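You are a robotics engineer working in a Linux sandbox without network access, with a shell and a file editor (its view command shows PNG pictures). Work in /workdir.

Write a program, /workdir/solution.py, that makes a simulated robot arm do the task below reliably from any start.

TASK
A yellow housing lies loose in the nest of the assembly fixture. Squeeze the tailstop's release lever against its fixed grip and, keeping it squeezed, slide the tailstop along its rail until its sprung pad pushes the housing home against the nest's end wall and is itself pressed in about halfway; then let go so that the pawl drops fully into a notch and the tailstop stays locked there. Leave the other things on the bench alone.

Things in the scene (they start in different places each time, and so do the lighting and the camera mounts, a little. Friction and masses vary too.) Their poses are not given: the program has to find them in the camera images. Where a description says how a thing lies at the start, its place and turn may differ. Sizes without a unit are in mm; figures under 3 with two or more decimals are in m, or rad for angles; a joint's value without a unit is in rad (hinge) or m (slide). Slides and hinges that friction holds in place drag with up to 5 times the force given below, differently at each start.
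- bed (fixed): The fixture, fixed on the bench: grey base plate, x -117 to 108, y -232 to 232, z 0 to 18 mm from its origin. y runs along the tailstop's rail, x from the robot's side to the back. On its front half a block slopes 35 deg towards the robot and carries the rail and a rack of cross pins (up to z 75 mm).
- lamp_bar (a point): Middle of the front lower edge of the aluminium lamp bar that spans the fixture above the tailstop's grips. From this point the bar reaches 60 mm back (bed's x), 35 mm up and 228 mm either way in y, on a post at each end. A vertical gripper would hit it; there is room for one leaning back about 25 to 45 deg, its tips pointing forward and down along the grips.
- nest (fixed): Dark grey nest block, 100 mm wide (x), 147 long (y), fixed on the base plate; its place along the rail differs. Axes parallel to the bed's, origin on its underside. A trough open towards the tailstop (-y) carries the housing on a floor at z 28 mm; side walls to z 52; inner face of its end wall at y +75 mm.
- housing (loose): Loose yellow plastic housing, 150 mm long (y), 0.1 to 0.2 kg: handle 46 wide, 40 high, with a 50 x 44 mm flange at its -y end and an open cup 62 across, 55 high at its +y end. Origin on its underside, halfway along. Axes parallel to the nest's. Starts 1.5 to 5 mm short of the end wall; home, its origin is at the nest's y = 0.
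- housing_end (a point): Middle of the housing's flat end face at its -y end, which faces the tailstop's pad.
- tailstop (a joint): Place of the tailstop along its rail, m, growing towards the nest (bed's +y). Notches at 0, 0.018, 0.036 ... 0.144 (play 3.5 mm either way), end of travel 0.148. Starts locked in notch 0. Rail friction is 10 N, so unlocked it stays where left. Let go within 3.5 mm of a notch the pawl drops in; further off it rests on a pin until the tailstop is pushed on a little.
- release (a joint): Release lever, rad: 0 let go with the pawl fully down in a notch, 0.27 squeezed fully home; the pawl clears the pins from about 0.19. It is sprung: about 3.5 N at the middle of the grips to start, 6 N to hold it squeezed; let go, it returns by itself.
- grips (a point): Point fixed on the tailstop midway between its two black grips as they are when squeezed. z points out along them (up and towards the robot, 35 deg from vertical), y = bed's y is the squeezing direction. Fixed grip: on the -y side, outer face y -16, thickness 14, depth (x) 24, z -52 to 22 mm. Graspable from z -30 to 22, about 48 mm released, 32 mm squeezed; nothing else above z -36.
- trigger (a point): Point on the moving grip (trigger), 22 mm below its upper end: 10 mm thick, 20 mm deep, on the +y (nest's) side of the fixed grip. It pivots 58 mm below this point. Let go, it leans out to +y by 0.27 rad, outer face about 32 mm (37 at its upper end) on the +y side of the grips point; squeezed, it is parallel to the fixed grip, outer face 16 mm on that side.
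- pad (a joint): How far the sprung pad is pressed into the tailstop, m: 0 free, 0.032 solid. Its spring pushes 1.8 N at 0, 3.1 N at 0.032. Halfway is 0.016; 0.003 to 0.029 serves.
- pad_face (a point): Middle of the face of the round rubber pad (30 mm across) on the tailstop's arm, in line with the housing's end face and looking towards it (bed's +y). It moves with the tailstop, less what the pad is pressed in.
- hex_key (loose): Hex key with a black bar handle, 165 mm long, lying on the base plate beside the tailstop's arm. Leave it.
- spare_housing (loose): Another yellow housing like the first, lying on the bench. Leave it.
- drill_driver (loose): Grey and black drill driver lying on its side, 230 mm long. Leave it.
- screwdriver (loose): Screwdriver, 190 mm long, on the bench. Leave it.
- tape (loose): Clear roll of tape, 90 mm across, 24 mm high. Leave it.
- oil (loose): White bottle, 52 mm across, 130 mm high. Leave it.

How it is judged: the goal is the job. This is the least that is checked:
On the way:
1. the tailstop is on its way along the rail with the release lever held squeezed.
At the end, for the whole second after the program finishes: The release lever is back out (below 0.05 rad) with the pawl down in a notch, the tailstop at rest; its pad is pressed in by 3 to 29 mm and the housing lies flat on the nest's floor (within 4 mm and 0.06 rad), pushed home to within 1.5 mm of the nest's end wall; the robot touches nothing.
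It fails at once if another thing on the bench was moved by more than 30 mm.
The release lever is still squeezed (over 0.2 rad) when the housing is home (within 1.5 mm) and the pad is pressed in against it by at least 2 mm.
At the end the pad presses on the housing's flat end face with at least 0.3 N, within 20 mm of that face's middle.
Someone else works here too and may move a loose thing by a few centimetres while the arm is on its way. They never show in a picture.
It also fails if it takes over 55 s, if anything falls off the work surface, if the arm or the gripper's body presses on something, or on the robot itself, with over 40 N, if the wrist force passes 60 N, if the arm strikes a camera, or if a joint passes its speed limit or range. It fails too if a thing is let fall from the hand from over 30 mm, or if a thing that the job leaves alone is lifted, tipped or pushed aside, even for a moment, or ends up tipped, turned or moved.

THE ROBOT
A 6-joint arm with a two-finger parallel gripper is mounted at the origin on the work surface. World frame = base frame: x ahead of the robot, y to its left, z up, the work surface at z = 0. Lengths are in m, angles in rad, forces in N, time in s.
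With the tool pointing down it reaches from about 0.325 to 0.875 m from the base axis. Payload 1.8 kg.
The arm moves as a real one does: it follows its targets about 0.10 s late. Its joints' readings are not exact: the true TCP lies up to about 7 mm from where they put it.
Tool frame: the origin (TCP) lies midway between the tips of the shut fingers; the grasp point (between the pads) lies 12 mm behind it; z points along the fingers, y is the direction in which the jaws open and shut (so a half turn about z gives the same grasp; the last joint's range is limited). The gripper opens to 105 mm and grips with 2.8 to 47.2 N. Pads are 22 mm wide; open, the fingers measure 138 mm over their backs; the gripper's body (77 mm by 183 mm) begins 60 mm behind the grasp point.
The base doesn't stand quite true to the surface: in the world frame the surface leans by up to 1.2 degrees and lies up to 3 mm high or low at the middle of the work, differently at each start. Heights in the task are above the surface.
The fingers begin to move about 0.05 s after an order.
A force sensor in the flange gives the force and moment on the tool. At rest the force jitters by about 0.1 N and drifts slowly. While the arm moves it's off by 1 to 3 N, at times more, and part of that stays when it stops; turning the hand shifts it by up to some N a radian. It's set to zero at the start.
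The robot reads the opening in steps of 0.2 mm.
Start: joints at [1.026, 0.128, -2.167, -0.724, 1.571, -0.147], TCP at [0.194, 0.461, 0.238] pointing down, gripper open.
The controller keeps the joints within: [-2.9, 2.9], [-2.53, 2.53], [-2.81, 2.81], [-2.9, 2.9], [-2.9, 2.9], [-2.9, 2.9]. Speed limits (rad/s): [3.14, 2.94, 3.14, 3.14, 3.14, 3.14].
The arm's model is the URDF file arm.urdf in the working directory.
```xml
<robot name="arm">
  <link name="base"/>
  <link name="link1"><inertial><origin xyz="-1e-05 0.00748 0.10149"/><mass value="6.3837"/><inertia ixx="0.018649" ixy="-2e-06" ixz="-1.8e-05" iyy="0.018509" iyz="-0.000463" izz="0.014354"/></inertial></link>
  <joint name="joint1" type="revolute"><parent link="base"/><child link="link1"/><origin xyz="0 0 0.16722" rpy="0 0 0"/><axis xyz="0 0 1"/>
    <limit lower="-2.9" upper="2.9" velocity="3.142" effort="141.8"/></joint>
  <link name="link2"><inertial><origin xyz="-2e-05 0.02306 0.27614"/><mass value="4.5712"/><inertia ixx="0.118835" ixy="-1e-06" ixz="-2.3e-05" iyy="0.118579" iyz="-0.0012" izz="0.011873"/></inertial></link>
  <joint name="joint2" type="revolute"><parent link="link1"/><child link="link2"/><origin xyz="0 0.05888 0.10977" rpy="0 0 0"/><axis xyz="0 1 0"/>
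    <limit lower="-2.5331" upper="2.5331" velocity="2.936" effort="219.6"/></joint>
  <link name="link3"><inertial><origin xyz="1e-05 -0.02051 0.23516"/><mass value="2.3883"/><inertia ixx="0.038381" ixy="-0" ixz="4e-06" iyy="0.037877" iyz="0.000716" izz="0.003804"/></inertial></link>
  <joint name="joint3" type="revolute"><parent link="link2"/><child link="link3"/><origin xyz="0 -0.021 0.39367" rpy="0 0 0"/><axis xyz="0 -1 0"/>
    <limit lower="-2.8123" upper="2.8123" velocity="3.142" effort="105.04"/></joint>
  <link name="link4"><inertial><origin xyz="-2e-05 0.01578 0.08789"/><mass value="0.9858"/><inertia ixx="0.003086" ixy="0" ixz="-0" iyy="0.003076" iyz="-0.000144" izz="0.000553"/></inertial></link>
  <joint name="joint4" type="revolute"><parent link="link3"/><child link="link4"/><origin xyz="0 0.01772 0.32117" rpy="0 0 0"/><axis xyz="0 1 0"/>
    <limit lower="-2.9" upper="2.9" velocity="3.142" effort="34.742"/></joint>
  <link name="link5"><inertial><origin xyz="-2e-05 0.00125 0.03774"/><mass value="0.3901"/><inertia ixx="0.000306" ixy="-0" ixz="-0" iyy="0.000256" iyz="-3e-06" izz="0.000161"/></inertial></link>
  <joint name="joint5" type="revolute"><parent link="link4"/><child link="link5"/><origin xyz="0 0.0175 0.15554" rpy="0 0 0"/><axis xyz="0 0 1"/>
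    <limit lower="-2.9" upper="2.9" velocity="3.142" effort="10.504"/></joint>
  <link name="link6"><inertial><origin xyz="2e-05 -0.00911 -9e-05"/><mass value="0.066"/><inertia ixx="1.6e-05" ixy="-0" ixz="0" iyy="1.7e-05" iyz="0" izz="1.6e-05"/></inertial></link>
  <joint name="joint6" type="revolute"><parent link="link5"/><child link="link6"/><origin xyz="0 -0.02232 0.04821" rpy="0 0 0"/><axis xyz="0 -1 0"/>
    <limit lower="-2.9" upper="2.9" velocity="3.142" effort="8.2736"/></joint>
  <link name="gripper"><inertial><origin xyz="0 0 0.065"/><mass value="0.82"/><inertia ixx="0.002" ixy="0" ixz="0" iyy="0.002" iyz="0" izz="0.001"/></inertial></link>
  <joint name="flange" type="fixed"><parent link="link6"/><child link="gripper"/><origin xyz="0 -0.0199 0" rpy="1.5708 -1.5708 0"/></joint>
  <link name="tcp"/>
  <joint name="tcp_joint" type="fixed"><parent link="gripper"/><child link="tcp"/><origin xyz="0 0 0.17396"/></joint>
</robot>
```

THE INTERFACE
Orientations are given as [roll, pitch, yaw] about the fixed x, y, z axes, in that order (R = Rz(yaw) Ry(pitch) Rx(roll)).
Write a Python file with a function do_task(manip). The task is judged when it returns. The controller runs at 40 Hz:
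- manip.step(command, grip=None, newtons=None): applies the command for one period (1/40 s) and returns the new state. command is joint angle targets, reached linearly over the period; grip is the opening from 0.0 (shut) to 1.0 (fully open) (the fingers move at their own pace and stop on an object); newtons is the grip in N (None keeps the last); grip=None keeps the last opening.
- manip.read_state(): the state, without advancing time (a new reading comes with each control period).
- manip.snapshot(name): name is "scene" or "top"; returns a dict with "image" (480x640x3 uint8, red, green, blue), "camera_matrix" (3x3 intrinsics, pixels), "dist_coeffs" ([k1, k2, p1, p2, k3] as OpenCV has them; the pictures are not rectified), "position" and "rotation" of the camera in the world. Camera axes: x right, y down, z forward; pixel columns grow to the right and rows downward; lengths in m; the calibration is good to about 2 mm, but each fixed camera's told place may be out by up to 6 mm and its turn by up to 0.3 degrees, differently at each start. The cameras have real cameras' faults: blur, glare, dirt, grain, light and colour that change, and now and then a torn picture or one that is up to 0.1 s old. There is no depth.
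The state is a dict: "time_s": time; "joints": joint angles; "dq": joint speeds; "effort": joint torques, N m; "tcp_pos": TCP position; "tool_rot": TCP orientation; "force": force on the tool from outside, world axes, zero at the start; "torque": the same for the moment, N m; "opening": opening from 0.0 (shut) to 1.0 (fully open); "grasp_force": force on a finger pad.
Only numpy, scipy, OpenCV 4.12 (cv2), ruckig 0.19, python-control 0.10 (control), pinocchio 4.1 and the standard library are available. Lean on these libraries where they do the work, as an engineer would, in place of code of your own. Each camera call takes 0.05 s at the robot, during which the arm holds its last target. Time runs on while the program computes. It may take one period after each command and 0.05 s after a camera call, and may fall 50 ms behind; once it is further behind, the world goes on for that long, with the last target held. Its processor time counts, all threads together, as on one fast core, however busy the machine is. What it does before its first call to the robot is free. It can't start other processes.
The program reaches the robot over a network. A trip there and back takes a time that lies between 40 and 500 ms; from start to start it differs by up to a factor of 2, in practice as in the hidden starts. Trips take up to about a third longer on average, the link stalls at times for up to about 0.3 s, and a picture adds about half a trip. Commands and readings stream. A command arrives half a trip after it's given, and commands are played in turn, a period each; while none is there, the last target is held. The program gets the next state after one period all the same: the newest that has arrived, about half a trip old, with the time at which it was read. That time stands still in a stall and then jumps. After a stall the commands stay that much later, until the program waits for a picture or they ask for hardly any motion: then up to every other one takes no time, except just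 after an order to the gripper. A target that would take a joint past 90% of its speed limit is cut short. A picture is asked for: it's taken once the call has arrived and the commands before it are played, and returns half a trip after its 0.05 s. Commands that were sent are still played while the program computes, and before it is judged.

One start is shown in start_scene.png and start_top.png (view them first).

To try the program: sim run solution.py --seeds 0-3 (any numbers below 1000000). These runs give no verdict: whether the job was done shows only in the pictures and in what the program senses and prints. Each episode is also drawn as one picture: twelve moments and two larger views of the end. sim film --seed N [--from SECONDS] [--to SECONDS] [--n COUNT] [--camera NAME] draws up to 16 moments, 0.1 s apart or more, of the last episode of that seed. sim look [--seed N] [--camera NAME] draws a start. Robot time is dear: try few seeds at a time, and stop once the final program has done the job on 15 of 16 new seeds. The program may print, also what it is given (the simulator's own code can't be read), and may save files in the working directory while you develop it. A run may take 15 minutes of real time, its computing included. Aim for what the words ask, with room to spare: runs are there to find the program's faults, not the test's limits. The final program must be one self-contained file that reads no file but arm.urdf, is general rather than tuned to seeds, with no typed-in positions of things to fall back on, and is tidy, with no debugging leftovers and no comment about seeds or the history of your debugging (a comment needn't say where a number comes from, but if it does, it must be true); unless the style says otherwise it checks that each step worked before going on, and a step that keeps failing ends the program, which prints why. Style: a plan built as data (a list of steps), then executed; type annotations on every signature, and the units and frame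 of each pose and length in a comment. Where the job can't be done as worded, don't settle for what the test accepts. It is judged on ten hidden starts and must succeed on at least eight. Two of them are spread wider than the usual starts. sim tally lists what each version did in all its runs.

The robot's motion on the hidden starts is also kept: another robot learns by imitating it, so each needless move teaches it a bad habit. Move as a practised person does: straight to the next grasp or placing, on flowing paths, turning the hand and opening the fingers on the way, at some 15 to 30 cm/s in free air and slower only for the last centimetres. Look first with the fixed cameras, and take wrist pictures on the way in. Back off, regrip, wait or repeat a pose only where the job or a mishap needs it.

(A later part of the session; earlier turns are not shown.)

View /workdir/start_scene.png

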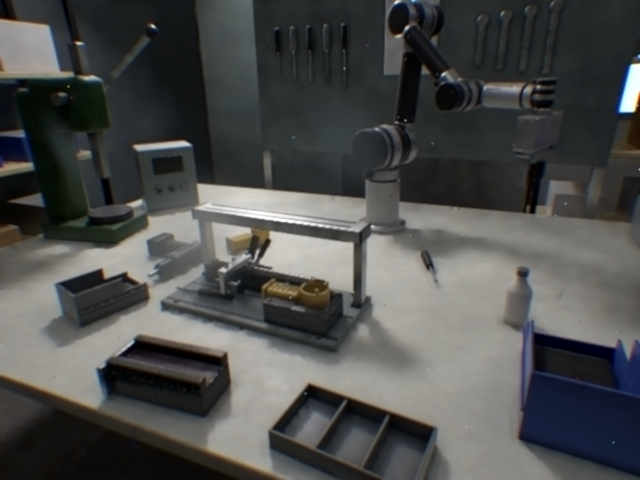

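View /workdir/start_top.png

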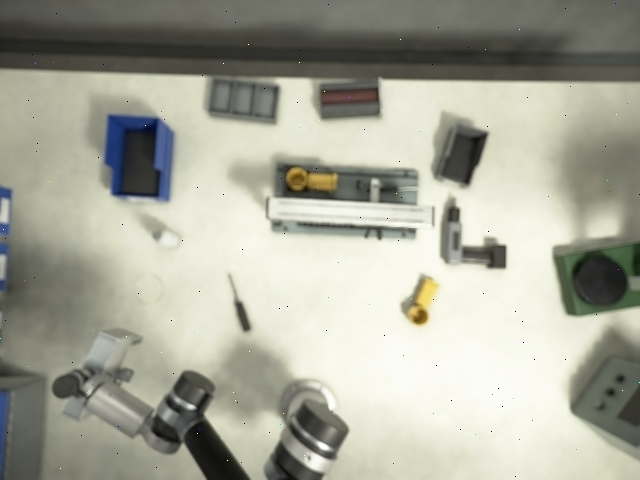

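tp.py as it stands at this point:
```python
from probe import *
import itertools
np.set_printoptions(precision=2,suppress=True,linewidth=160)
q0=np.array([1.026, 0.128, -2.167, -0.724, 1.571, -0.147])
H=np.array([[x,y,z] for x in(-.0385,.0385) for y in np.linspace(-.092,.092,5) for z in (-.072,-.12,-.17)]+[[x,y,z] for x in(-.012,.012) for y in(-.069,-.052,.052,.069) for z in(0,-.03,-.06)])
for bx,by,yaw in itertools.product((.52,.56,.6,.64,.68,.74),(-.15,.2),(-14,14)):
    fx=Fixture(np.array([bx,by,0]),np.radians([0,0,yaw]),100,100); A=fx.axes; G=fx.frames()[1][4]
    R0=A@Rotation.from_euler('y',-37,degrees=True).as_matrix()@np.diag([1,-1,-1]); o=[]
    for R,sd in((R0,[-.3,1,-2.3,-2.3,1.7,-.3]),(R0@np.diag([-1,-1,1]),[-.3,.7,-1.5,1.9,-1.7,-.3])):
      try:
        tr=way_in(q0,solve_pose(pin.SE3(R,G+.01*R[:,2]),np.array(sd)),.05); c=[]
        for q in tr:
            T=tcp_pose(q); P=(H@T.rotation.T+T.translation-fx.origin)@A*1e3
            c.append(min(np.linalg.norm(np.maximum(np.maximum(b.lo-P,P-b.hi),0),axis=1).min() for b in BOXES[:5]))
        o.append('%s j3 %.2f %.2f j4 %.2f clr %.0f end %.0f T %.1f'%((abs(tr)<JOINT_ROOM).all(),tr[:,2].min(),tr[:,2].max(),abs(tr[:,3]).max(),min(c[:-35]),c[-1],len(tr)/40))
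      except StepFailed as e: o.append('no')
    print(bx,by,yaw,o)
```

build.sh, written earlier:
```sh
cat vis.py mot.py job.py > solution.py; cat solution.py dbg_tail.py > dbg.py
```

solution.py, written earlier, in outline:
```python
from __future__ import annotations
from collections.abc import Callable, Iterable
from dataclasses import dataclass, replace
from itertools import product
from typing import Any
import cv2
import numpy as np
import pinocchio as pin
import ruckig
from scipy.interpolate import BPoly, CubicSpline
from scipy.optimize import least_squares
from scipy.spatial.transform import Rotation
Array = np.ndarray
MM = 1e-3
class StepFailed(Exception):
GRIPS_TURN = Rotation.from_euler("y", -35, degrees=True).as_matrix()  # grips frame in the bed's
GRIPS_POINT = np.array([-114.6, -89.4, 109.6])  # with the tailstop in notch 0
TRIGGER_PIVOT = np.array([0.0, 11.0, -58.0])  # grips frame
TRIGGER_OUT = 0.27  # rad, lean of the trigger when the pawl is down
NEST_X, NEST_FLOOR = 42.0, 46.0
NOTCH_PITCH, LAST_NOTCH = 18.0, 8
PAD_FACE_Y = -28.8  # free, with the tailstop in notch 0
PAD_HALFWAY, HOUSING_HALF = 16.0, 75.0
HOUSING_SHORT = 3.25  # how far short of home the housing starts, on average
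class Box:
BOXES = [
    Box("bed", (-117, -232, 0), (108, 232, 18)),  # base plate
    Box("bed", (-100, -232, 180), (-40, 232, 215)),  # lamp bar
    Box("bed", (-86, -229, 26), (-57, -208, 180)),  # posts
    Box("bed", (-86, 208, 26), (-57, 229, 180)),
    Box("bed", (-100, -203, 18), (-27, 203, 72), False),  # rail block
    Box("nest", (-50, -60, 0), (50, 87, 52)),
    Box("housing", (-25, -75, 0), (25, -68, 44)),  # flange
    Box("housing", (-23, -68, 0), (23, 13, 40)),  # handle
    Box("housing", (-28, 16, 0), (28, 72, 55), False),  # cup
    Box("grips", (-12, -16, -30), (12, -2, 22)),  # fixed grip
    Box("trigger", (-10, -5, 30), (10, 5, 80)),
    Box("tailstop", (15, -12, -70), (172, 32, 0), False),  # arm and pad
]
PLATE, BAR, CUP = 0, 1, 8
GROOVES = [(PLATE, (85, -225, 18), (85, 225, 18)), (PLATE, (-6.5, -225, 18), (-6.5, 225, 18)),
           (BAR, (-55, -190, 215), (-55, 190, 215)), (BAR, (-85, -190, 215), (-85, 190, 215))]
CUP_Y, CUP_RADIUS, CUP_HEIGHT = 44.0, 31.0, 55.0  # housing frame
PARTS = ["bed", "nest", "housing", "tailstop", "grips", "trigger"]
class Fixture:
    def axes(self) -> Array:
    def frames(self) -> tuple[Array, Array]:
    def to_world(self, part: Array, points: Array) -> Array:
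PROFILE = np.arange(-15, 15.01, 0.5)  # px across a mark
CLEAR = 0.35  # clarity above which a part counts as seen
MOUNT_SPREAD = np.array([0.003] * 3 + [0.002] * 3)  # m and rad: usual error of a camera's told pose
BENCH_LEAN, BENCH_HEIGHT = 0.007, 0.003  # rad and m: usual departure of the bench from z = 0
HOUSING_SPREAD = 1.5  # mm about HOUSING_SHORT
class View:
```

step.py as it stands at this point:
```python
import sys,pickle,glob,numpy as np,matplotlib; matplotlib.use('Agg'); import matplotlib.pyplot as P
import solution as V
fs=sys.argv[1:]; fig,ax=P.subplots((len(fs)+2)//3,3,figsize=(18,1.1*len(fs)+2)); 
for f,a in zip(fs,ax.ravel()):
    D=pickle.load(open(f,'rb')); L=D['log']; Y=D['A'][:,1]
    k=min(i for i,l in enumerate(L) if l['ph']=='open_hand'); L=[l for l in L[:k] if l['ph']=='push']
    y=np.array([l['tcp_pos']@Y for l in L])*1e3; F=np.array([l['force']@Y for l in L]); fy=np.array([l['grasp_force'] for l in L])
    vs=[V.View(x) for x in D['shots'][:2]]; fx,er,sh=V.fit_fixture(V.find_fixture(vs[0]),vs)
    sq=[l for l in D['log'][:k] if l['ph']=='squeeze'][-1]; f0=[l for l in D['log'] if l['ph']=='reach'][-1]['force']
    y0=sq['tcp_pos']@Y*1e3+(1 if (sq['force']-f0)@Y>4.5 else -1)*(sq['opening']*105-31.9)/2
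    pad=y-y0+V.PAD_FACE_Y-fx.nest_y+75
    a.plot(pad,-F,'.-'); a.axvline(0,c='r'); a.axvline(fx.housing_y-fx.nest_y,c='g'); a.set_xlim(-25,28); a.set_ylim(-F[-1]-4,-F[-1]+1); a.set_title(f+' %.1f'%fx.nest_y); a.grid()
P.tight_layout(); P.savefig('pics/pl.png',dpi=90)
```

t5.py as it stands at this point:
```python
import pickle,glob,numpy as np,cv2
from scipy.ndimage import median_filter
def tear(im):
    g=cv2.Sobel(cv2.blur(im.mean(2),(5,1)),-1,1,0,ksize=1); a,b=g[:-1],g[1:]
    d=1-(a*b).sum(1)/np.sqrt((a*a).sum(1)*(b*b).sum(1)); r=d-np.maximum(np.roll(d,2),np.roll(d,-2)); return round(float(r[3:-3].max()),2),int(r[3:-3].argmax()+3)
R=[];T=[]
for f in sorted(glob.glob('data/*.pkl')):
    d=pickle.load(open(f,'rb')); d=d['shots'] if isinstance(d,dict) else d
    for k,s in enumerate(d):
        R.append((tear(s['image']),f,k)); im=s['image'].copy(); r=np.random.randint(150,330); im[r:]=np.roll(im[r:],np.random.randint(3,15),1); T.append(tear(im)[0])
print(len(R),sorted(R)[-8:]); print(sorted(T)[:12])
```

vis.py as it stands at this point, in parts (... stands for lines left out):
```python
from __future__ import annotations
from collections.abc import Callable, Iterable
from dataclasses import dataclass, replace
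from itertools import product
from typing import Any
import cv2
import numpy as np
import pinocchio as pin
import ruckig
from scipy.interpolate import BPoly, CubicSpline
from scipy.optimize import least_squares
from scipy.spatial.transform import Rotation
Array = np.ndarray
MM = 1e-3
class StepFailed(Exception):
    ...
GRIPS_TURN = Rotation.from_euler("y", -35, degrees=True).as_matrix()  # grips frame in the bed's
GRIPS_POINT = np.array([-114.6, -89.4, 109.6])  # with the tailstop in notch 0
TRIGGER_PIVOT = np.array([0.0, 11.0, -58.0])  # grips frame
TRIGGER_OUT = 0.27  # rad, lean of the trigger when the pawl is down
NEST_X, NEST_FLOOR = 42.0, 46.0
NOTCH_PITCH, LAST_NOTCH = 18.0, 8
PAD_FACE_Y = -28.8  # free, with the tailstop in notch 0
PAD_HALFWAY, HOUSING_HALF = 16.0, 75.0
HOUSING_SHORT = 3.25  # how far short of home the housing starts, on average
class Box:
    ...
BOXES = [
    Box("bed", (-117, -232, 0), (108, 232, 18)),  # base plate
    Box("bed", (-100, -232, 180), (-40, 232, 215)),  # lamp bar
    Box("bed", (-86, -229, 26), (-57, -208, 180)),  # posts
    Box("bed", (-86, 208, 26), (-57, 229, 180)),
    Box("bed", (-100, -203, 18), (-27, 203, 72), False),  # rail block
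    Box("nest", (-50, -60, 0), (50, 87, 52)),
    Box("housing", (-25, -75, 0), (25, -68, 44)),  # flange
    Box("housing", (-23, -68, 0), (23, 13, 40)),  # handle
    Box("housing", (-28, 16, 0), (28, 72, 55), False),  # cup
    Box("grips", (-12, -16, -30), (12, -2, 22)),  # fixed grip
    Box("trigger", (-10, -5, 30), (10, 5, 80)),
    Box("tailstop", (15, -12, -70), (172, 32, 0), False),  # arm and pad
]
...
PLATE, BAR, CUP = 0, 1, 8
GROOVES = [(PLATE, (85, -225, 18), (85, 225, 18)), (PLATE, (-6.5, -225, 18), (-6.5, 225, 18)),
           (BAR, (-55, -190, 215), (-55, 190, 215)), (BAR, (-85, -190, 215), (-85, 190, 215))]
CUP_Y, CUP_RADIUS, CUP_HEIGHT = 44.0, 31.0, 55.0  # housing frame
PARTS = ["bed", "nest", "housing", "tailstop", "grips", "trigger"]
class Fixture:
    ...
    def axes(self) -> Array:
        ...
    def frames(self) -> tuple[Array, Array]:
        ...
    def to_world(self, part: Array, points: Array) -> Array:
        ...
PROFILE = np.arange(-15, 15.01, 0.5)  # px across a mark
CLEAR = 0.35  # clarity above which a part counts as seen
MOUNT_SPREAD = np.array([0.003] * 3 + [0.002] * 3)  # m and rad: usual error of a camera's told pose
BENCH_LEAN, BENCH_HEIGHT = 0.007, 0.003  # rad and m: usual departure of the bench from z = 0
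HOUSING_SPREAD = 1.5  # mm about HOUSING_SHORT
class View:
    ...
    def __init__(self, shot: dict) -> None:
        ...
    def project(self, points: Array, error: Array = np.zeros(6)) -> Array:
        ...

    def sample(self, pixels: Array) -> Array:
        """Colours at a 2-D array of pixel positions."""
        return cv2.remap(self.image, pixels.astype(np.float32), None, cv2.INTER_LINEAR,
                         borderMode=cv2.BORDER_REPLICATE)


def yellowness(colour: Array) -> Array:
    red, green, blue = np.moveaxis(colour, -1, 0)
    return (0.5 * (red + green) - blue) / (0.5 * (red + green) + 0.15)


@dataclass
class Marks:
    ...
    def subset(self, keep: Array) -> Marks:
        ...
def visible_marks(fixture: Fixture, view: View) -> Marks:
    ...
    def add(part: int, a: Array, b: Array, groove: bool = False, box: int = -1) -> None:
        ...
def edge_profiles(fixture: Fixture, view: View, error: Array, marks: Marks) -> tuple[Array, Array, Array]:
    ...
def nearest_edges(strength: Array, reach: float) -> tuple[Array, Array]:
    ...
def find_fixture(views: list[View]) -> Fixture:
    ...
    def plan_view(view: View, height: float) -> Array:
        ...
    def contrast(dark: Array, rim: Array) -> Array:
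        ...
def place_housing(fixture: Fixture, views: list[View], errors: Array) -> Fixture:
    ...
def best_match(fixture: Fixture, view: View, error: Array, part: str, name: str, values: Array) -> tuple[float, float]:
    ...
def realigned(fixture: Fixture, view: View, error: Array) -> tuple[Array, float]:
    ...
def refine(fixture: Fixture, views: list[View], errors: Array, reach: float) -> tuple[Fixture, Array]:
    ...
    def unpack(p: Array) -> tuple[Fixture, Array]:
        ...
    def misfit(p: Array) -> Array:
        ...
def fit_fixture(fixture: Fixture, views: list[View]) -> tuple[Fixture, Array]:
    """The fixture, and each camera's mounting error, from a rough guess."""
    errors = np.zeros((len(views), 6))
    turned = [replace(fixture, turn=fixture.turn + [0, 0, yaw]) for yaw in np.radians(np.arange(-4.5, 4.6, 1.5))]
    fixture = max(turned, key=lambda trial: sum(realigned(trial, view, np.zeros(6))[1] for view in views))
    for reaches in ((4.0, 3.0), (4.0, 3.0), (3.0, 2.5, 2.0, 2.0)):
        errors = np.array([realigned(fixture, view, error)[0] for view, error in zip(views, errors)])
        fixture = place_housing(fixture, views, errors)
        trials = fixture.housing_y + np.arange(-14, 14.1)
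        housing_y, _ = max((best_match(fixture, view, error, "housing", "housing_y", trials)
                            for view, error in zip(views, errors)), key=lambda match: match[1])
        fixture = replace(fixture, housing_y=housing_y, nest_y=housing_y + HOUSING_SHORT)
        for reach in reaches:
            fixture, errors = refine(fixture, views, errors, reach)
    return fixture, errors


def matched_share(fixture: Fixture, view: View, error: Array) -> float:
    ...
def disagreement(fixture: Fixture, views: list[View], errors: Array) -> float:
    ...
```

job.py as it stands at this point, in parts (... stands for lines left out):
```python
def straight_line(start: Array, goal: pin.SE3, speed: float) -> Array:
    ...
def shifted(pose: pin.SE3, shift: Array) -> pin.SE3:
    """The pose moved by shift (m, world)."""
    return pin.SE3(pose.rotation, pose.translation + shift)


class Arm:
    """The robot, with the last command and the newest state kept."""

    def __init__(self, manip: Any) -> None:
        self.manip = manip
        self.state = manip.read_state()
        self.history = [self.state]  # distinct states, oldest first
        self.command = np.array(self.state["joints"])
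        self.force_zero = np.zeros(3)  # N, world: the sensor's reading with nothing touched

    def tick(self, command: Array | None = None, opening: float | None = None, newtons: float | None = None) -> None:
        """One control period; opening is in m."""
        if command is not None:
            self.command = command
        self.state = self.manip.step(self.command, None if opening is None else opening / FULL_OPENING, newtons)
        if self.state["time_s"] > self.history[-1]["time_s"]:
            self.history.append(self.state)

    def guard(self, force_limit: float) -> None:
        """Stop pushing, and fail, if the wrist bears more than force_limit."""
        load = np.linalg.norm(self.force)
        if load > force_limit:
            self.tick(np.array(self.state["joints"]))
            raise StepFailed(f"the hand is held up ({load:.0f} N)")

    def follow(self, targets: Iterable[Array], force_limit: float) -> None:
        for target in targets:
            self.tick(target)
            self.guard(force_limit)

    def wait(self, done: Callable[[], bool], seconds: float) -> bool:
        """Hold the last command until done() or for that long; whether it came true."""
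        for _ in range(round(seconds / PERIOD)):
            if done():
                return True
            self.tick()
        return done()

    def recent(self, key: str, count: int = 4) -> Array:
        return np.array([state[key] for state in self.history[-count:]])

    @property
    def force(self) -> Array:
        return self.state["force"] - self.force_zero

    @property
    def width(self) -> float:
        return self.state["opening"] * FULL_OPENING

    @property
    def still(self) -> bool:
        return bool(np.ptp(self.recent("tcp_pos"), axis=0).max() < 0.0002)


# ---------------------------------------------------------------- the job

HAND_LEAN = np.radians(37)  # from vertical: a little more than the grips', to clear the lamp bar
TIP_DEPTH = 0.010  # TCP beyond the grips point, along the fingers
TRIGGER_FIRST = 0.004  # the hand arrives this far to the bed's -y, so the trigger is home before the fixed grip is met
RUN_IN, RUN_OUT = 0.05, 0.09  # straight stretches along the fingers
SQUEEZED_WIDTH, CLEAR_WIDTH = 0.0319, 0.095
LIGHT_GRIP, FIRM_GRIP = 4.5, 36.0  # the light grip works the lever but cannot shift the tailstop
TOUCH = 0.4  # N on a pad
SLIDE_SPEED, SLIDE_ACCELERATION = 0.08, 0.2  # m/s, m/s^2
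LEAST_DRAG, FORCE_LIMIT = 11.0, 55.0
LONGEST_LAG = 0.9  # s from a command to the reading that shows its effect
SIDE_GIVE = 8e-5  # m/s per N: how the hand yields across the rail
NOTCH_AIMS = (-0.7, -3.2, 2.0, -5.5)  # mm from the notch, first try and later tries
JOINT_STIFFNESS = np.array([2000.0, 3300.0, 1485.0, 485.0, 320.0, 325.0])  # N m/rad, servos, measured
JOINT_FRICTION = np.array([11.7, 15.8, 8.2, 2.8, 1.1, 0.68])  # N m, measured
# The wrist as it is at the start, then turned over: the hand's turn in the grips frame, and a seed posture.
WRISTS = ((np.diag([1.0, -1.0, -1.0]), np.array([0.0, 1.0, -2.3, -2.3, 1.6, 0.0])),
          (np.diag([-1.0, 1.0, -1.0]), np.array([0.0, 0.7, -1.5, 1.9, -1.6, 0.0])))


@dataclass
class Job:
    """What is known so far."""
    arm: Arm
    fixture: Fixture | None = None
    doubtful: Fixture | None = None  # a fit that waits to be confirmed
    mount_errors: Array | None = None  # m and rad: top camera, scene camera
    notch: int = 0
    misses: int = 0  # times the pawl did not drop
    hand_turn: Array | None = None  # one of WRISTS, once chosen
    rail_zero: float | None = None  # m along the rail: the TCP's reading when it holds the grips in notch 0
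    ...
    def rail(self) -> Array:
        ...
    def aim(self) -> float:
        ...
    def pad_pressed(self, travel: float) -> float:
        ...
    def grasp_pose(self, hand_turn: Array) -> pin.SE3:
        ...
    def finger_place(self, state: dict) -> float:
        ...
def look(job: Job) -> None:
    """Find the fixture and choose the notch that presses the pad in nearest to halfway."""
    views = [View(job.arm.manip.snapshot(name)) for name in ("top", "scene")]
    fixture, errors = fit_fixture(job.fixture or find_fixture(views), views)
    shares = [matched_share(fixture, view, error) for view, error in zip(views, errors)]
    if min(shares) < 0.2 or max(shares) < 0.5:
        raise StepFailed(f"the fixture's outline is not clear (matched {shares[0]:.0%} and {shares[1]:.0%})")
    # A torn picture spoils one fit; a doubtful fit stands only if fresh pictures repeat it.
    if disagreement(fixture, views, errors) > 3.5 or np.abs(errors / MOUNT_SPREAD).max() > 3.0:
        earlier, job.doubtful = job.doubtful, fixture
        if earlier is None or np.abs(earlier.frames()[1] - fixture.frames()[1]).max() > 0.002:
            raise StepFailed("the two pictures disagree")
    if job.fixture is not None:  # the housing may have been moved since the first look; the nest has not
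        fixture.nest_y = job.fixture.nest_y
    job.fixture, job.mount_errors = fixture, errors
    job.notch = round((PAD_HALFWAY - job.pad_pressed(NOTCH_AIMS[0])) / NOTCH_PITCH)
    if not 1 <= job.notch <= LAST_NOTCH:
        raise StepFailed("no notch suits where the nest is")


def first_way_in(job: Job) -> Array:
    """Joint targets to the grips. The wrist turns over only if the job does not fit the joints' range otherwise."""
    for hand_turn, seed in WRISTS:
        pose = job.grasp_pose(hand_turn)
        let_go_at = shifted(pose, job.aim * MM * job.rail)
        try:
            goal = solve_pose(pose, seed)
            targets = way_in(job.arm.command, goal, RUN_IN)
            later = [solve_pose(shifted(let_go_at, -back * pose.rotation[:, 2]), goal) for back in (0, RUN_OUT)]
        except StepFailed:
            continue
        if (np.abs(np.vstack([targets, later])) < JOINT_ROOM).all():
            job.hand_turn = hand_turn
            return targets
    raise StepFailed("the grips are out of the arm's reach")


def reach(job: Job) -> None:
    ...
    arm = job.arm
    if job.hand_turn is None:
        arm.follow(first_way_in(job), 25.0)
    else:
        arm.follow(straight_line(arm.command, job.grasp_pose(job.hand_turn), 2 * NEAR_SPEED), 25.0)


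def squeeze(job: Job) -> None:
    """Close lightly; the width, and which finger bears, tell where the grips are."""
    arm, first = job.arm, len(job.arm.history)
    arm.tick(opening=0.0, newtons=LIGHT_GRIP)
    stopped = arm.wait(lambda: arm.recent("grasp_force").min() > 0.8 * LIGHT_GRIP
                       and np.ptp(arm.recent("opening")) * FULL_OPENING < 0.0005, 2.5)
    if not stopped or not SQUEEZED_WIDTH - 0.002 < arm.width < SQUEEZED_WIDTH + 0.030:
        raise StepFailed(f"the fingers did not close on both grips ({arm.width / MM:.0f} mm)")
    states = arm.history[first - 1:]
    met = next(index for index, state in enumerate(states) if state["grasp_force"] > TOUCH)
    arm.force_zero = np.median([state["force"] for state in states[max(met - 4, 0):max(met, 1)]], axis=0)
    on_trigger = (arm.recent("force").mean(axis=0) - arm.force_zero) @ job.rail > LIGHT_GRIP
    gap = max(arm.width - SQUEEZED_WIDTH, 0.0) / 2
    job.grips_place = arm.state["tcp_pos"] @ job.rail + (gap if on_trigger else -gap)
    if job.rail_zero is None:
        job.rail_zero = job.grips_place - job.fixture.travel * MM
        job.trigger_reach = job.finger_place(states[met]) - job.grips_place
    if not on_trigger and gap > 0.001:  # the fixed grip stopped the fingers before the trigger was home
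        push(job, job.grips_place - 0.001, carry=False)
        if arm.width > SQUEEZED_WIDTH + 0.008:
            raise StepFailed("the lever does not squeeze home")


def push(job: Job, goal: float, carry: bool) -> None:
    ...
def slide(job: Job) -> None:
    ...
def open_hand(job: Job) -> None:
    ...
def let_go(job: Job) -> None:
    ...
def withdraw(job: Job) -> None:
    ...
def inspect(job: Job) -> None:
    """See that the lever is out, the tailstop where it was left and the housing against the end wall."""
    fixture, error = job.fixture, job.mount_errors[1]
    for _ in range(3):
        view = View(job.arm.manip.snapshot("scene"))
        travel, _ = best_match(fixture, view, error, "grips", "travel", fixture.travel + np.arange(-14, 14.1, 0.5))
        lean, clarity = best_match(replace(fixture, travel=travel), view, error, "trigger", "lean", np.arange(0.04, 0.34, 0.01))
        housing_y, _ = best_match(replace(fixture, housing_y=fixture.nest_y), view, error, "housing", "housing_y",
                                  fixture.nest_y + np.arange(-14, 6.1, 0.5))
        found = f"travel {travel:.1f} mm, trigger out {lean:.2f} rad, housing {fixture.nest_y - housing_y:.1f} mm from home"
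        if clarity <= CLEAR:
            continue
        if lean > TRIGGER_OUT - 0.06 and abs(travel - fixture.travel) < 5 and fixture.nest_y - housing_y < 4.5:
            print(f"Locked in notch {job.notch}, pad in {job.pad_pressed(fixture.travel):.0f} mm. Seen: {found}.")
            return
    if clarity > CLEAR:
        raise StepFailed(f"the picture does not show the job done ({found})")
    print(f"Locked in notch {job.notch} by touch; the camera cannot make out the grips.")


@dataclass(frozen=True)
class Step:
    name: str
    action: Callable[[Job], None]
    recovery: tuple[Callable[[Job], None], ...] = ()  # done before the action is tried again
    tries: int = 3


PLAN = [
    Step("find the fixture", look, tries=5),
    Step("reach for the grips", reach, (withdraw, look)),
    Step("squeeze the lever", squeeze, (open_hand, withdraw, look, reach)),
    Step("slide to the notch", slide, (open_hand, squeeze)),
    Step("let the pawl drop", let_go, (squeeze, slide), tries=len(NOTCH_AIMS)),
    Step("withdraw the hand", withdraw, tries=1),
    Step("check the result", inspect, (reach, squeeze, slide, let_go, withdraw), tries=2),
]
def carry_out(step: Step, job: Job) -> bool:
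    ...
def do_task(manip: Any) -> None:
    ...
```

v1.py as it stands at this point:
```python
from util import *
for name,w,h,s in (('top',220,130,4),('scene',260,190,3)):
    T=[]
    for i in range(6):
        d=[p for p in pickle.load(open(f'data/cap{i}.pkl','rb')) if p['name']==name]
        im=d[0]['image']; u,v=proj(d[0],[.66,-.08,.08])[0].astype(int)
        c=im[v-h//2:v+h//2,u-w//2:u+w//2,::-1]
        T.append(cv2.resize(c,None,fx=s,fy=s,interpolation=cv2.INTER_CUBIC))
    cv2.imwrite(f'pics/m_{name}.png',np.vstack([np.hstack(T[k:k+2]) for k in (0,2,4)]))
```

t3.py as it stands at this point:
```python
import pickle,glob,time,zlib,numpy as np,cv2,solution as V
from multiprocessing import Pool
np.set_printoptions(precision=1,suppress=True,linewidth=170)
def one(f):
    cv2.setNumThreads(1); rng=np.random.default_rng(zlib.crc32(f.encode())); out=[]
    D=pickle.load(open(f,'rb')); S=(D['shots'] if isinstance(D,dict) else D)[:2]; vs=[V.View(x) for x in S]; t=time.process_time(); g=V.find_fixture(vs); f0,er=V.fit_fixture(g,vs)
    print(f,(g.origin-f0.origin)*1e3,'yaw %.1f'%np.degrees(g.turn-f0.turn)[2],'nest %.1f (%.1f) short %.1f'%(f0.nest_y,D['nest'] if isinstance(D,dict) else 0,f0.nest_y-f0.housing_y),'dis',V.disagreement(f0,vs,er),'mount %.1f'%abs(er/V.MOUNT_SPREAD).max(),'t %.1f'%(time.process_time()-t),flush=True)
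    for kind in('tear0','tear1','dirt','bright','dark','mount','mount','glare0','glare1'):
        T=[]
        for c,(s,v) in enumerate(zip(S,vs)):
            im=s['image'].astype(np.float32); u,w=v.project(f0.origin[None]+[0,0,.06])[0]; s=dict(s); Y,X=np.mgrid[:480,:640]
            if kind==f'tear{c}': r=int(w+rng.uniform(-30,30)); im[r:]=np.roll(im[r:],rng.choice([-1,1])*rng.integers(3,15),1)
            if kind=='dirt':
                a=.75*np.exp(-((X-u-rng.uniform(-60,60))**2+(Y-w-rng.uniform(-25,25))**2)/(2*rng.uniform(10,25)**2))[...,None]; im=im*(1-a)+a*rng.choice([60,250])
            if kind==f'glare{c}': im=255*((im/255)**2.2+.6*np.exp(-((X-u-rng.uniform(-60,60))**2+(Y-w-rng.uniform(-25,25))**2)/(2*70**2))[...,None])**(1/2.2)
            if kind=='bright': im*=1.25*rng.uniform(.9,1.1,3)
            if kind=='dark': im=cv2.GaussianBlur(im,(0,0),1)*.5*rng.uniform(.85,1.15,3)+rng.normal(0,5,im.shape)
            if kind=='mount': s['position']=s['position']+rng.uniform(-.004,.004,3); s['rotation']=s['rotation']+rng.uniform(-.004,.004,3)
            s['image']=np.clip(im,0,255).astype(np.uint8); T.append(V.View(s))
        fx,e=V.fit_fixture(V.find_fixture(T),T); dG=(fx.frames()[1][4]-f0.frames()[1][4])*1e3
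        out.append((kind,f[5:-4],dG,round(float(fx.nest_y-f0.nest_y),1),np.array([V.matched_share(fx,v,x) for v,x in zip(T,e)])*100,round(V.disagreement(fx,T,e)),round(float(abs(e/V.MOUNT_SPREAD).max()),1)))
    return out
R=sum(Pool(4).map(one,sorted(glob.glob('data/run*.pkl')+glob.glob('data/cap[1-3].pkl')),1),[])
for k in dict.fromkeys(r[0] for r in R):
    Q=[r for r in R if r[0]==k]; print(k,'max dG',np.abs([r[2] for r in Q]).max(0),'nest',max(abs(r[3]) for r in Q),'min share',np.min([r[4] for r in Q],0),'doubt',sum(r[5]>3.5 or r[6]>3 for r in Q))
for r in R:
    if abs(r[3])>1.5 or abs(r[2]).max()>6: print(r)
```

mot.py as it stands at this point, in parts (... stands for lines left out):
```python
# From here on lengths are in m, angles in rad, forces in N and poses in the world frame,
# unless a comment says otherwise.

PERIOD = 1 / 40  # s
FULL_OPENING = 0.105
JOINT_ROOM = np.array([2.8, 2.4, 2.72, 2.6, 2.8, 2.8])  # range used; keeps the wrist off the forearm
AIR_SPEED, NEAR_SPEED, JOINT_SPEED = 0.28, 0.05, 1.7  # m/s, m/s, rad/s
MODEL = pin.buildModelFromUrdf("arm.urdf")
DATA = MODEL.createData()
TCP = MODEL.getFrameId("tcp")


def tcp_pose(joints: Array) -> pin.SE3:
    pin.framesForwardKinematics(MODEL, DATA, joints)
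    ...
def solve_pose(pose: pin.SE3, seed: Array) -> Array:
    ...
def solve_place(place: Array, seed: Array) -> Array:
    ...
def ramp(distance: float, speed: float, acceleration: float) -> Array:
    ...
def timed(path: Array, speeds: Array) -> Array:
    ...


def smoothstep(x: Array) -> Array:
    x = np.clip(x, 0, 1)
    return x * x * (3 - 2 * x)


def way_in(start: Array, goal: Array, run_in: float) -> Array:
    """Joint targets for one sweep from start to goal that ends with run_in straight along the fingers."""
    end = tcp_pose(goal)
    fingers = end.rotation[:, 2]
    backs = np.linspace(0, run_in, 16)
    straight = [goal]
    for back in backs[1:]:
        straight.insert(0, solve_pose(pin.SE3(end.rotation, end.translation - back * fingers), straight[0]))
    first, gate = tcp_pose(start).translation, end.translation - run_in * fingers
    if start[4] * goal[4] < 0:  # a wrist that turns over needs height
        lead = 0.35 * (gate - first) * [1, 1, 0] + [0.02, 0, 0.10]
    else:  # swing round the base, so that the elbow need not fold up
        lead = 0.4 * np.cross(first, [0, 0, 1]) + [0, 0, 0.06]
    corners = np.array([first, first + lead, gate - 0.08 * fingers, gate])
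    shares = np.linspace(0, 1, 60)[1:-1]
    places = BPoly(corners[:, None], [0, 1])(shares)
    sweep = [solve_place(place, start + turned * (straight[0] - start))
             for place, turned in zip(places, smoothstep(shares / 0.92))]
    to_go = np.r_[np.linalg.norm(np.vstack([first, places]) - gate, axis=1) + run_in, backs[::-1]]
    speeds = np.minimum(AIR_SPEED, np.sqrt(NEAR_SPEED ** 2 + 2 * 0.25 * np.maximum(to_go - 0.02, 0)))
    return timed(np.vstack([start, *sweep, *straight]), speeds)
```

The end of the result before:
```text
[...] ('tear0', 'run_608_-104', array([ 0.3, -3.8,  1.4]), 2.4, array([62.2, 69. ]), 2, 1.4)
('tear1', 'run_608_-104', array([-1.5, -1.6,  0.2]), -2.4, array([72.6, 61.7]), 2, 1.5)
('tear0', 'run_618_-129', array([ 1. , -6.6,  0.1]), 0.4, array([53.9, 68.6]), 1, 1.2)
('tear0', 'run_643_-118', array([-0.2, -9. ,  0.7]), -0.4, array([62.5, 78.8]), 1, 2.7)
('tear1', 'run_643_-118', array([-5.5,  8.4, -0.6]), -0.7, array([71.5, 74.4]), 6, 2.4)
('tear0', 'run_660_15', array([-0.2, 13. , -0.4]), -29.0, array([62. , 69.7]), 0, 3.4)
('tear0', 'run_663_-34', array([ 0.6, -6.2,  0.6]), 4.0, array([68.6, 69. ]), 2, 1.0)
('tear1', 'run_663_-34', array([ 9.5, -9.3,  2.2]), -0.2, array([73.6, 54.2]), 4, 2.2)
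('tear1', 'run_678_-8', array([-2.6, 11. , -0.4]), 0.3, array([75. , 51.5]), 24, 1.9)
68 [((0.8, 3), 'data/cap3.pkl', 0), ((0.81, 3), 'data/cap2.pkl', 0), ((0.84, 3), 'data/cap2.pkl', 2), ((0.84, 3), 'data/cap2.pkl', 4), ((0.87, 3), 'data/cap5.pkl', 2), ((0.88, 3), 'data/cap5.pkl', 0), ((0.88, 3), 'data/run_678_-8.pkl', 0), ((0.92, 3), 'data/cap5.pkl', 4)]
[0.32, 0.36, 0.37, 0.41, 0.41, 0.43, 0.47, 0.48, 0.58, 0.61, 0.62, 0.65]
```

```bash
cd /workdir; sed -i 's/r\[3:-3\].max()/r[90:400].max()/; s/r\[3:-3\].argmax()+3/r[90:400].argmax()+90/' t5.py; python3 t5.py
cat > t6.py <<'E'
import pickle,glob,numpy as np,cv2,solution as V,tv
np.set_printoptions(precision=1,suppress=True,linewidth=170)
S=pickle.load(open('data/run_551_186.pkl','rb'))['shots'][:2]; rng=np.random.default_rng(1)
for k in range(25):
    T=[V.View(dict(s,position=s['position']+rng.uniform(-.004,.004,3),rotation=s['rotation']+rng.uniform(-.004,.004,3))) for s in S]
    g=V.find_fixture(T); fx,er=V.fit_fixture(g,T)
    if abs(fx.nest_y-99.7)>3:
        print(k,g.origin*1e3,np.degrees(g.turn),g.housing_y,fx.origin*1e3,np.degrees(fx.turn),fx.nest_y,er*1e3,[V.realigned(g,v,np.zeros(6))[0][3:5]*400 for v in T])
        cv2.imwrite('pics/pl.png',np.vstack([tv.overlay(fx,T[0],er[0],4,280,110),tv.overlay(fx,T[1],er[1],4,280,190)])); break
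E
M=solution python3 t6.py
```

View /workdir/pics/pl.png

```text
68 [((0.4, 335), 'data/run_618_-129.pkl', 0), ((0.41, 115), 'data/cap2.pkl', 3), ((0.45, 358), 'data/cap4.pkl', 0), ((0.45, 358), 'data/cap4.pkl', 2), ((0.45, 358), 'data/run_663_-34.pkl', 0), ((0.46, 358), 'data/cap4.pkl', 4), ((0.5, 358), 'data/run_551_186.pkl', 0), ((0.54, 358), 'data/run_599_161.pkl', 0)]
[0.28, 0.28, 0.28, 0.33, 0.35, 0.4, 0.44, 0.46, 0.5, 0.51, 0.55, 0.56]
```

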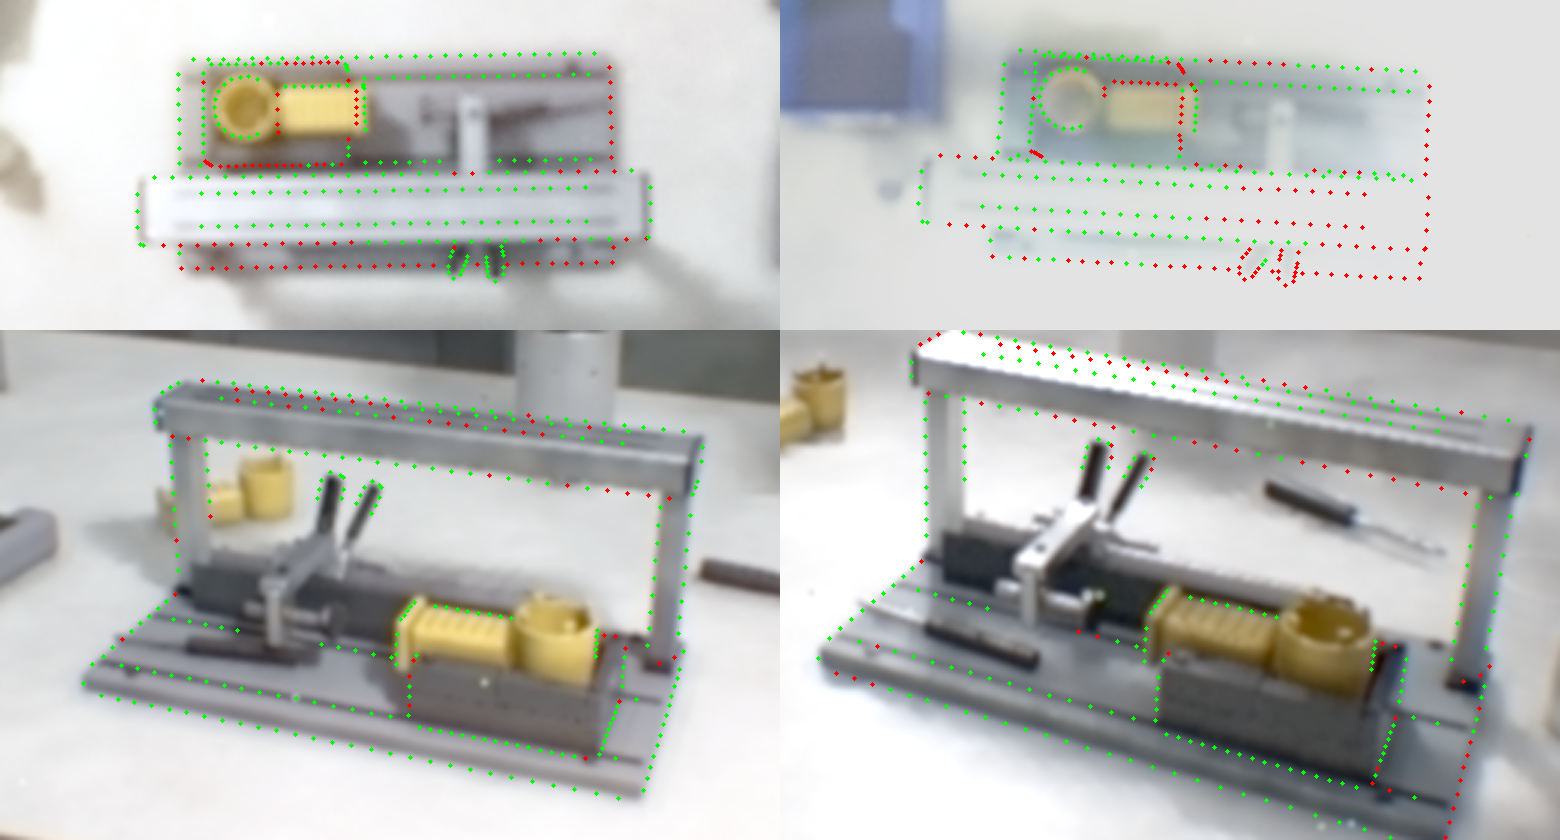

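```bash
cd /workdir; python3 - <<'E'
s=open('vis.py').read()
s=s.replace("""    turned = [replace(fixture, turn=fixture.turn + [0, 0, yaw]) for yaw in np.radians(np.arange(-4.5, 4.6, 1.5))]
    fixture = max(turned, key=lambda trial: sum(realigned(trial, view, np.zeros(6))[1] for view in views))
""","""
    def promise(trial: Fixture) -> float:
        return sum(realigned(trial, view, np.zeros(6))[1] for view in views)

    fixture = max((replace(fixture, turn=fixture.turn + [0, 0, yaw]) for yaw in np.radians(np.arange(-4.5, 4.6, 1.5))), key=promise)
    fixture = max((replace(fixture, origin=fixture.origin + shift * fixture.axes[:, 1]) for shift in np.arange(-3, 4) * 0.012), key=promise)
""")
s=s.replace("def yellowness(",'''def steady_view(manip: Any, camera: str) -> View:
    """The mean of two pictures in a row whose bands of rows line up, so that neither is torn."""
    def detail(shot: dict) -> Array:
        grey = cv2.medianBlur(shot["image"], 3).mean(axis=2, dtype=np.float32)
        return cv2.Sobel(cv2.GaussianBlur(grey, (0, 0), 1.2), -1, 1, 0)

    shot = manip.snapshot(camera)
    for _ in range(4):
        before, shot = shot, manip.snapshot(camera)
        a, b = detail(before), detail(shot)
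        shifts = [cv2.matchTemplate(a[row:row + 24], b[row:row + 24, 20:-20], cv2.TM_CCORR).argmax() - 20
                  for row in range(96, 400, 24)]
        if np.abs(shifts).max() <= 1:
            return View({**shot, "image": cv2.addWeighted(before["image"], 0.5, shot["image"], 0.5, 0)})
    raise StepFailed(f"the {camera} camera's pictures keep changing")


def yellowness(''')
open('vis.py','w').write(s)
s=open('job.py').read()
s=s.replace('View(job.arm.manip.snapshot(name)) for name','steady_view(job.arm.manip, name) for name')
a=s.index("    # A torn picture spoils"); b=s.index("    if job.fixture is not None:")
s=s[:a]+'''    if job.fixture is None and disagreement(fixture, views, errors) > 4.5:
        raise StepFailed("the two cameras disagree about the grips or the housing")
'''+s[b:]
s=s.replace("    doubtful: Fixture | None = None  # a fit that waits to be confirmed\n","")
open('job.py','w').write(s)
E
sh build.sh; sed -i "s/    for kind in('tear0','tear1','dirt','bright','dark','mount','mount','glare0','glare1'):/    for kind in('tear0','tear1','dirt','bright','dark','mount','mount','glare0','glare1','mount','mount','mount'):/; s/    if abs(r\[3\])>1.5 or abs(r\[2\]).max()>6: print(r)/    if r[0][:4]!='tear' and (abs(r[3])>1.5 or abs(r[2]).max()>8): print(r)/" t3.py; OMP_NUM_THREADS=1 python3 t3.py | tail -n +15
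cat > t7.py <<'E'
import pickle,numpy as np,solution as V
class M:
    def __init__(s,L): s.L=L; s.n=0
    def snapshot(s,c): s.n+=1; return s.L[min(s.n-1,len(s.L)-1)]
for i in range(6):
    d=pickle.load(open(f'data/cap{i}.pkl','rb'))
    for c in(0,1):
        L=d[c::2]; m=M(L); V.steady_view(m,''); im=L[0]['image'].copy(); r=np.random.randint(120,330); im[r:]=np.roll(im[r:],4,1); m2=M([dict(L[0],image=im)]+L[1:]); V.steady_view(m2,''); print(m.n,m2.n,end=' | ')
E
python3 t7.py
```

```text
tear0 max dG [ 2.1 15.   2.1] nest 19.9 min share [48.6 65. ] doubt 4
tear1 max dG [ 9.5 11.   2.2] nest 7.7 min share [56.1 49. ] doubt 4
dirt max dG [0.3 0.2 0.3] nest 0.3 min share [55.  67.5] doubt 0
bright max dG [0.8 0.6 1.6] nest 0.7 min share [32.6 67.8] doubt 0
dark max dG [2.3 1.  1.3] nest 1.5 min share [52.7 61. ] doubt 0
mount max dG [4.7 5.7 2.7] nest 0.6 min share [52.8 66.7] doubt 0
glare0 max dG [0.7 1.  1.3] nest 0.9 min share [33.1 67.9] doubt 0
glare1 max dG [1.  0.3 0.3] nest 0.5 min share [56.4 62. ] doubt 0
2 3 | 2 3 | 2 3 | 2 3 | 2 3 | 2 3 | 2 3 | 2 3 | 2 3 | 2 3 | 2 3 | 2 3 |
```

```bash
cd /workdir; python3 - <<'E'
s=open('mot.py').read()
s=s.replace('''def way_in(start: Array, goal: Array, run_in: float) -> Array:
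    """Joint targets for one sweep from start to goal that ends with run_in straight along the fingers."""''','''def way_in(start: Array, goal: Array, lift: float) -> Array:
    """Joint targets for one sweep from start to goal that ends straight along the fingers; lift raises its arc."""''')
s=s.replace("run_in","RUN_IN").replace("first + lead, gate - 0.08 * fingers, gate]","first + lead + [0, 0, lift], gate - (0.08 + lift) * fingers, gate]")
s=s.replace('MODEL = pin','RUN_IN, RUN_OUT = 0.05, 0.09  # straight stretches along the fingers, to and from the grips\nMODEL = pin')
open('mot.py','w').write(s)
s=open('job.py').read()
s=s.replace("RUN_IN, RUN_OUT = 0.05, 0.09  # straight stretches along the fingers\n","")
a=s.index("def first_way_in("); b=s.index("def squeeze(")
s=s[:a]+'''def clearance(fixture: Fixture, targets: Array) -> float:
    """The least distance (m) between the open hand and the fixture's frame along joint targets."""
    poses = [tcp_pose(joints) for joints in targets[::2]]
    world = np.vstack([HAND_POINTS @ pose.rotation.T + pose.translation for pose in poses])
    points = (world - fixture.origin) @ fixture.axes / MM
    return MM * min(np.linalg.norm(points - np.clip(points, box.lo, box.hi), axis=1).min()
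                    for box in BOXES if box.part == "bed")


def choose_way(job: Job) -> None:
    """Work out the way to the grips. The wrist turns over only if the job does not fit the joints' range otherwise."""
    start = job.arm.command
    if job.hand_turn is not None:
        pose = job.grasp_pose(job.hand_turn)
        if np.linalg.norm(pose.translation - tcp_pose(start).translation) < 1.5 * RUN_OUT:
            job.way = straight_line(start, pose, 2 * NEAR_SPEED)
            return
    for (hand_turn, seed), lift in product(WRISTS, (0.0, 0.06, 0.12)):
        pose = job.grasp_pose(hand_turn)
        let_go_at = shifted(pose, job.aim * MM * job.rail)
        try:
            goal = solve_pose(pose, seed)
            way = way_in(start, goal, lift)
            later = [solve_pose(shifted(let_go_at, -back * pose.rotation[:, 2]), goal) for back in (0, RUN_OUT)]
        except StepFailed:
            continue
        sweep = way[:-round(1.0 / PERIOD)]  # the last second is the run in under the lamp bar
        if (np.abs(np.vstack([way, later])) < JOINT_ROOM).all() and clearance(job.fixture, sweep) > 0.03:
            job.hand_turn, job.way = hand_turn, way
            return
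    raise StepFailed("there is no clear way to the grips within the arm's reach")


def reach(job: Job) -> None:
    """Bring the open fingers either side of the grips."""
    job.arm.follow(job.way, BUMP)


'''+s[b:]
s=s.replace("LEAST_DRAG, FORCE_LIMIT = 11.0, 55.0","LEAST_DRAG = 11.0  # N to slide the tailstop, until more is felt\nBUMP, FORCE_LIMIT = 25.0, 55.0  # N at the wrist: in free air, and holding the grips")
s=s.replace("# The wrist as it is","""# Points on the gripper's body and open fingers: m, tool frame.
HAND_POINTS = np.array([*product((-0.039, 0.039), np.linspace(-0.092, 0.092, 5), (-0.072, -0.12, -0.17)),
                        *product((-0.012, 0.012), (-0.069, -0.052, 0.052, 0.069), (0.0, -0.03, -0.06))])
# The wrist as it is""")
s=s.replace("    rail_zero: float","    way: Array | None = None  # joint targets to the grips, one a period\n    rail_zero: float")
s=s.replace("job.fixture, job.mount_errors = fixture, errors","job.fixture, job.mount_errors, job.rail_zero = fixture, errors, None")
s=s.replace("""    Step("reach for the grips", reach, (withdraw, look)),""","""    Step("choose the way in", choose_way, tries=1),
    Step("reach for the grips", reach, (withdraw, look, choose_way)),""").replace("(open_hand, withdraw, look, reach)","(open_hand, withdraw, look, choose_way, reach)").replace("(reach, squeeze, slide, let_go, withdraw)","(choose_way, reach, squeeze, slide, let_go, withdraw)")
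s=s.replace("""    if clarity > CLEAR:
        raise""","""    if clarity > CLEAR:
        job.misses += int(lean <= TRIGGER_OUT - 0.06)
        raise""").replace("tries=5","tries=4")
open('job.py','w').write(s)
s=open('vis.py').read()
s='''"""Clamp the housing in the assembly fixture with the tailstop.

A wire model of the fixture is fitted to the two fixed cameras' pictures; that gives the grips'
pose and the notch to use. The hand comes in leaning back under the lamp bar, squeezes the lever
lightly to feel where the grips are, slides the tailstop to the notch and lets go, feeling whether
the pawl has dropped. PLAN, at the end of the file, lists the steps and their recoveries.
"""
'''+s
open('vis.py','w').write(s)
E
sh build.sh; cat > tp.py <<'E'
from solution import *
import itertools,types,time
from multiprocessing import Pool
q0=np.array([1.026, 0.128, -2.167, -0.724, 1.571, -0.147])
def f(a):
    bx,by,yaw=a; j=Job(types.SimpleNamespace(command=q0),Fixture(np.array([bx,by,0]),np.radians([0,0,yaw]),110,107),notch=5)
    try: choose_way(j)
    except StepFailed: return '   --   '
    return '%s%.1f/%.1f'%('F' if j.hand_turn[0,0]<0 else 'u',len(j.way)/40,np.abs(np.diff(j.way,axis=0)).max()*40)
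X=(.46,.5,.54,.58,.62,.66,.7,.74,.78,.82)
with Pool(4) as p:
  for by,yaw in itertools.product((-.28,-.15,0,.15,.3),(-24,-12,0,12,24)): print('%5.2f %3d'%(by,yaw),*p.map(f,[(x,by,yaw) for x in X]))
E
OMP_NUM_THREADS=1 python3 tp.py
```

```text
-0.28 -24 F4.8/1.6 F4.7/1.5 F4.7/1.4 F4.7/1.4 F4.8/1.4 F4.8/1.4 u4.7/1.0 u4.7/0.9 u4.8/0.8 u4.8/0.7
-0.28 -12 F4.9/1.5 F4.8/1.5 F4.8/1.4 F4.9/1.4 F4.9/1.4 u5.0/1.2 u4.8/0.9 u4.8/0.8 u4.9/0.7 u5.0/0.7
-0.28   0 F5.0/1.5 F5.0/1.4 F5.0/1.4 u5.0/1.1 u4.9/0.9 u4.8/0.8 u4.9/0.8 u5.0/0.7 u5.0/0.7 u5.1/0.7
-0.28  12 u5.0/1.1 u5.0/1.0 u5.0/1.0 u5.0/0.9 u4.9/0.8 u5.0/0.8 u5.0/0.8 u5.1/0.8 u5.1/0.7 u5.2/0.7
-0.28  24 u5.2/1.1 u5.2/1.0 u5.2/1.0 u5.1/0.9 u5.1/0.9 u5.2/0.8 u5.2/0.8 u5.3/0.8 u5.2/0.7 u5.3/0.8
-0.15 -24 F4.4/1.6 F4.3/1.6 F4.3/1.5 F4.3/1.5 F4.4/1.5 F4.4/1.5 u4.2/1.1 u4.3/1.0 u4.4/0.9 u4.4/0.8
-0.15 -12 F4.5/1.6 F4.5/1.6 F4.5/1.5 F4.5/1.5 F4.5/1.5 F4.6/1.5 u4.4/1.0 u4.4/0.9 u4.5/0.8 u4.5/0.8
-0.15   0 F4.7/1.6 F4.6/1.5 F4.6/1.5 F4.6/1.5 F4.7/1.5 u4.5/1.1 u4.5/0.9 u4.5/0.8 u4.6/0.7 u4.7/0.7
-0.15  12 F4.8/1.6 F4.8/1.5 F4.8/1.5 u4.8/1.2 u4.5/0.8 u4.5/0.8 u4.6/0.7 u4.7/0.7 u4.7/0.7 u4.8/0.7
-0.15  24    --       --    u4.7/0.9 u4.7/0.9 u4.7/0.8 u4.8/0.8 u4.8/0.8 u4.8/0.7 u4.8/0.7 u4.9/0.7
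 0.00 -24 F3.9/1.6 F3.9/1.6 F3.9/1.6 F4.0/1.6 F4.0/1.6 F4.0/1.6 u3.8/1.2 u3.9/1.1 u4.0/1.0 u4.0/0.9
 0.00 -12 F4.1/1.6 F4.1/1.6 F4.1/1.6 F4.1/1.6 F4.1/1.6 F4.2/1.6 u4.0/1.2 u4.0/1.1 u4.0/1.0 u4.1/0.9
 0.00   0 F4.3/1.6 F4.2/1.6 F4.2/1.6 F4.2/1.6 F4.3/1.6 F4.3/1.6 u4.0/1.1 u4.1/1.0 u4.2/0.9 u4.2/0.8
 0.00  12 F4.5/1.6 F4.3/1.6 F4.3/1.6 F4.4/1.6 F4.4/1.6 u4.1/1.1 u4.2/0.9 u4.2/0.8 u4.3/0.8 u4.4/0.7
 0.00  24 F4.8/1.6 F4.7/1.5 F4.6/1.5 F4.6/1.5 u4.2/1.0 u4.2/0.8 u4.2/0.7 u4.3/0.7 u4.4/0.7 u4.5/0.7
 0.15 -24 F3.5/1.6 F3.6/1.6 F3.6/1.6 F3.7/1.6 u3.3/1.5 u3.4/1.4 u3.4/1.3 u3.5/1.2 u3.6/1.0 u3.7/0.9
 0.15 -12 F3.6/1.6 F3.7/1.6 F3.7/1.6 F3.8/1.6 F3.8/1.6 u3.5/1.5 u3.5/1.3 u3.6/1.2 u3.7/1.1 u3.8/0.9
 0.15   0 F3.8/1.6 F3.8/1.6 F3.9/1.6 F3.9/1.6 F3.9/1.6 u3.6/1.4 u3.6/1.3 u3.7/1.1 u3.8/1.0 u3.9/0.9
 0.15  12 F4.0/1.6 F4.0/1.6 F4.0/1.6 F4.0/1.6 F4.1/1.6 u3.7/1.3 u3.8/1.2 u3.8/1.0 u3.9/0.9 u4.0/0.8
 0.15  24 F4.2/1.6 F4.2/1.6 F4.3/1.6 F4.2/1.6 u3.7/1.3 u3.8/1.1 u3.9/1.0 u3.9/0.9 u4.0/0.8 u4.1/0.7
 0.30 -24    --    u2.8/1.6 u2.8/1.6 u2.9/1.5 u2.9/1.5 u3.0/1.4 u3.1/1.3 u3.2/1.1 u3.3/1.0 u3.4/0.8
 0.30 -12 F3.5/1.7 F3.5/1.7 u3.0/1.6 u3.0/1.6 u3.1/1.6 u3.1/1.5 u3.2/1.4 u3.3/1.2 u3.4/1.1 u3.5/0.9
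 0.30   0 F3.5/1.7 F3.5/1.7 F3.6/1.7 F3.6/1.7 u3.2/1.6 u3.2/1.5 u3.3/1.4 u3.4/1.2 u3.5/1.1 u3.6/1.0
 0.30  12 F3.6/1.7 F3.7/1.7 F3.7/1.7 F3.8/1.7 u3.3/1.5 u3.4/1.4 u3.4/1.3 u3.5/1.2 u3.6/1.0 u3.7/0.9
 0.30  24 F3.8/1.7 F3.8/1.7 F3.8/1.7 u3.4/1.6 u3.4/1.5 u3.4/1.3 u3.5/1.2 u3.6/1.0 u3.7/0.9 u3.8/0.8
```

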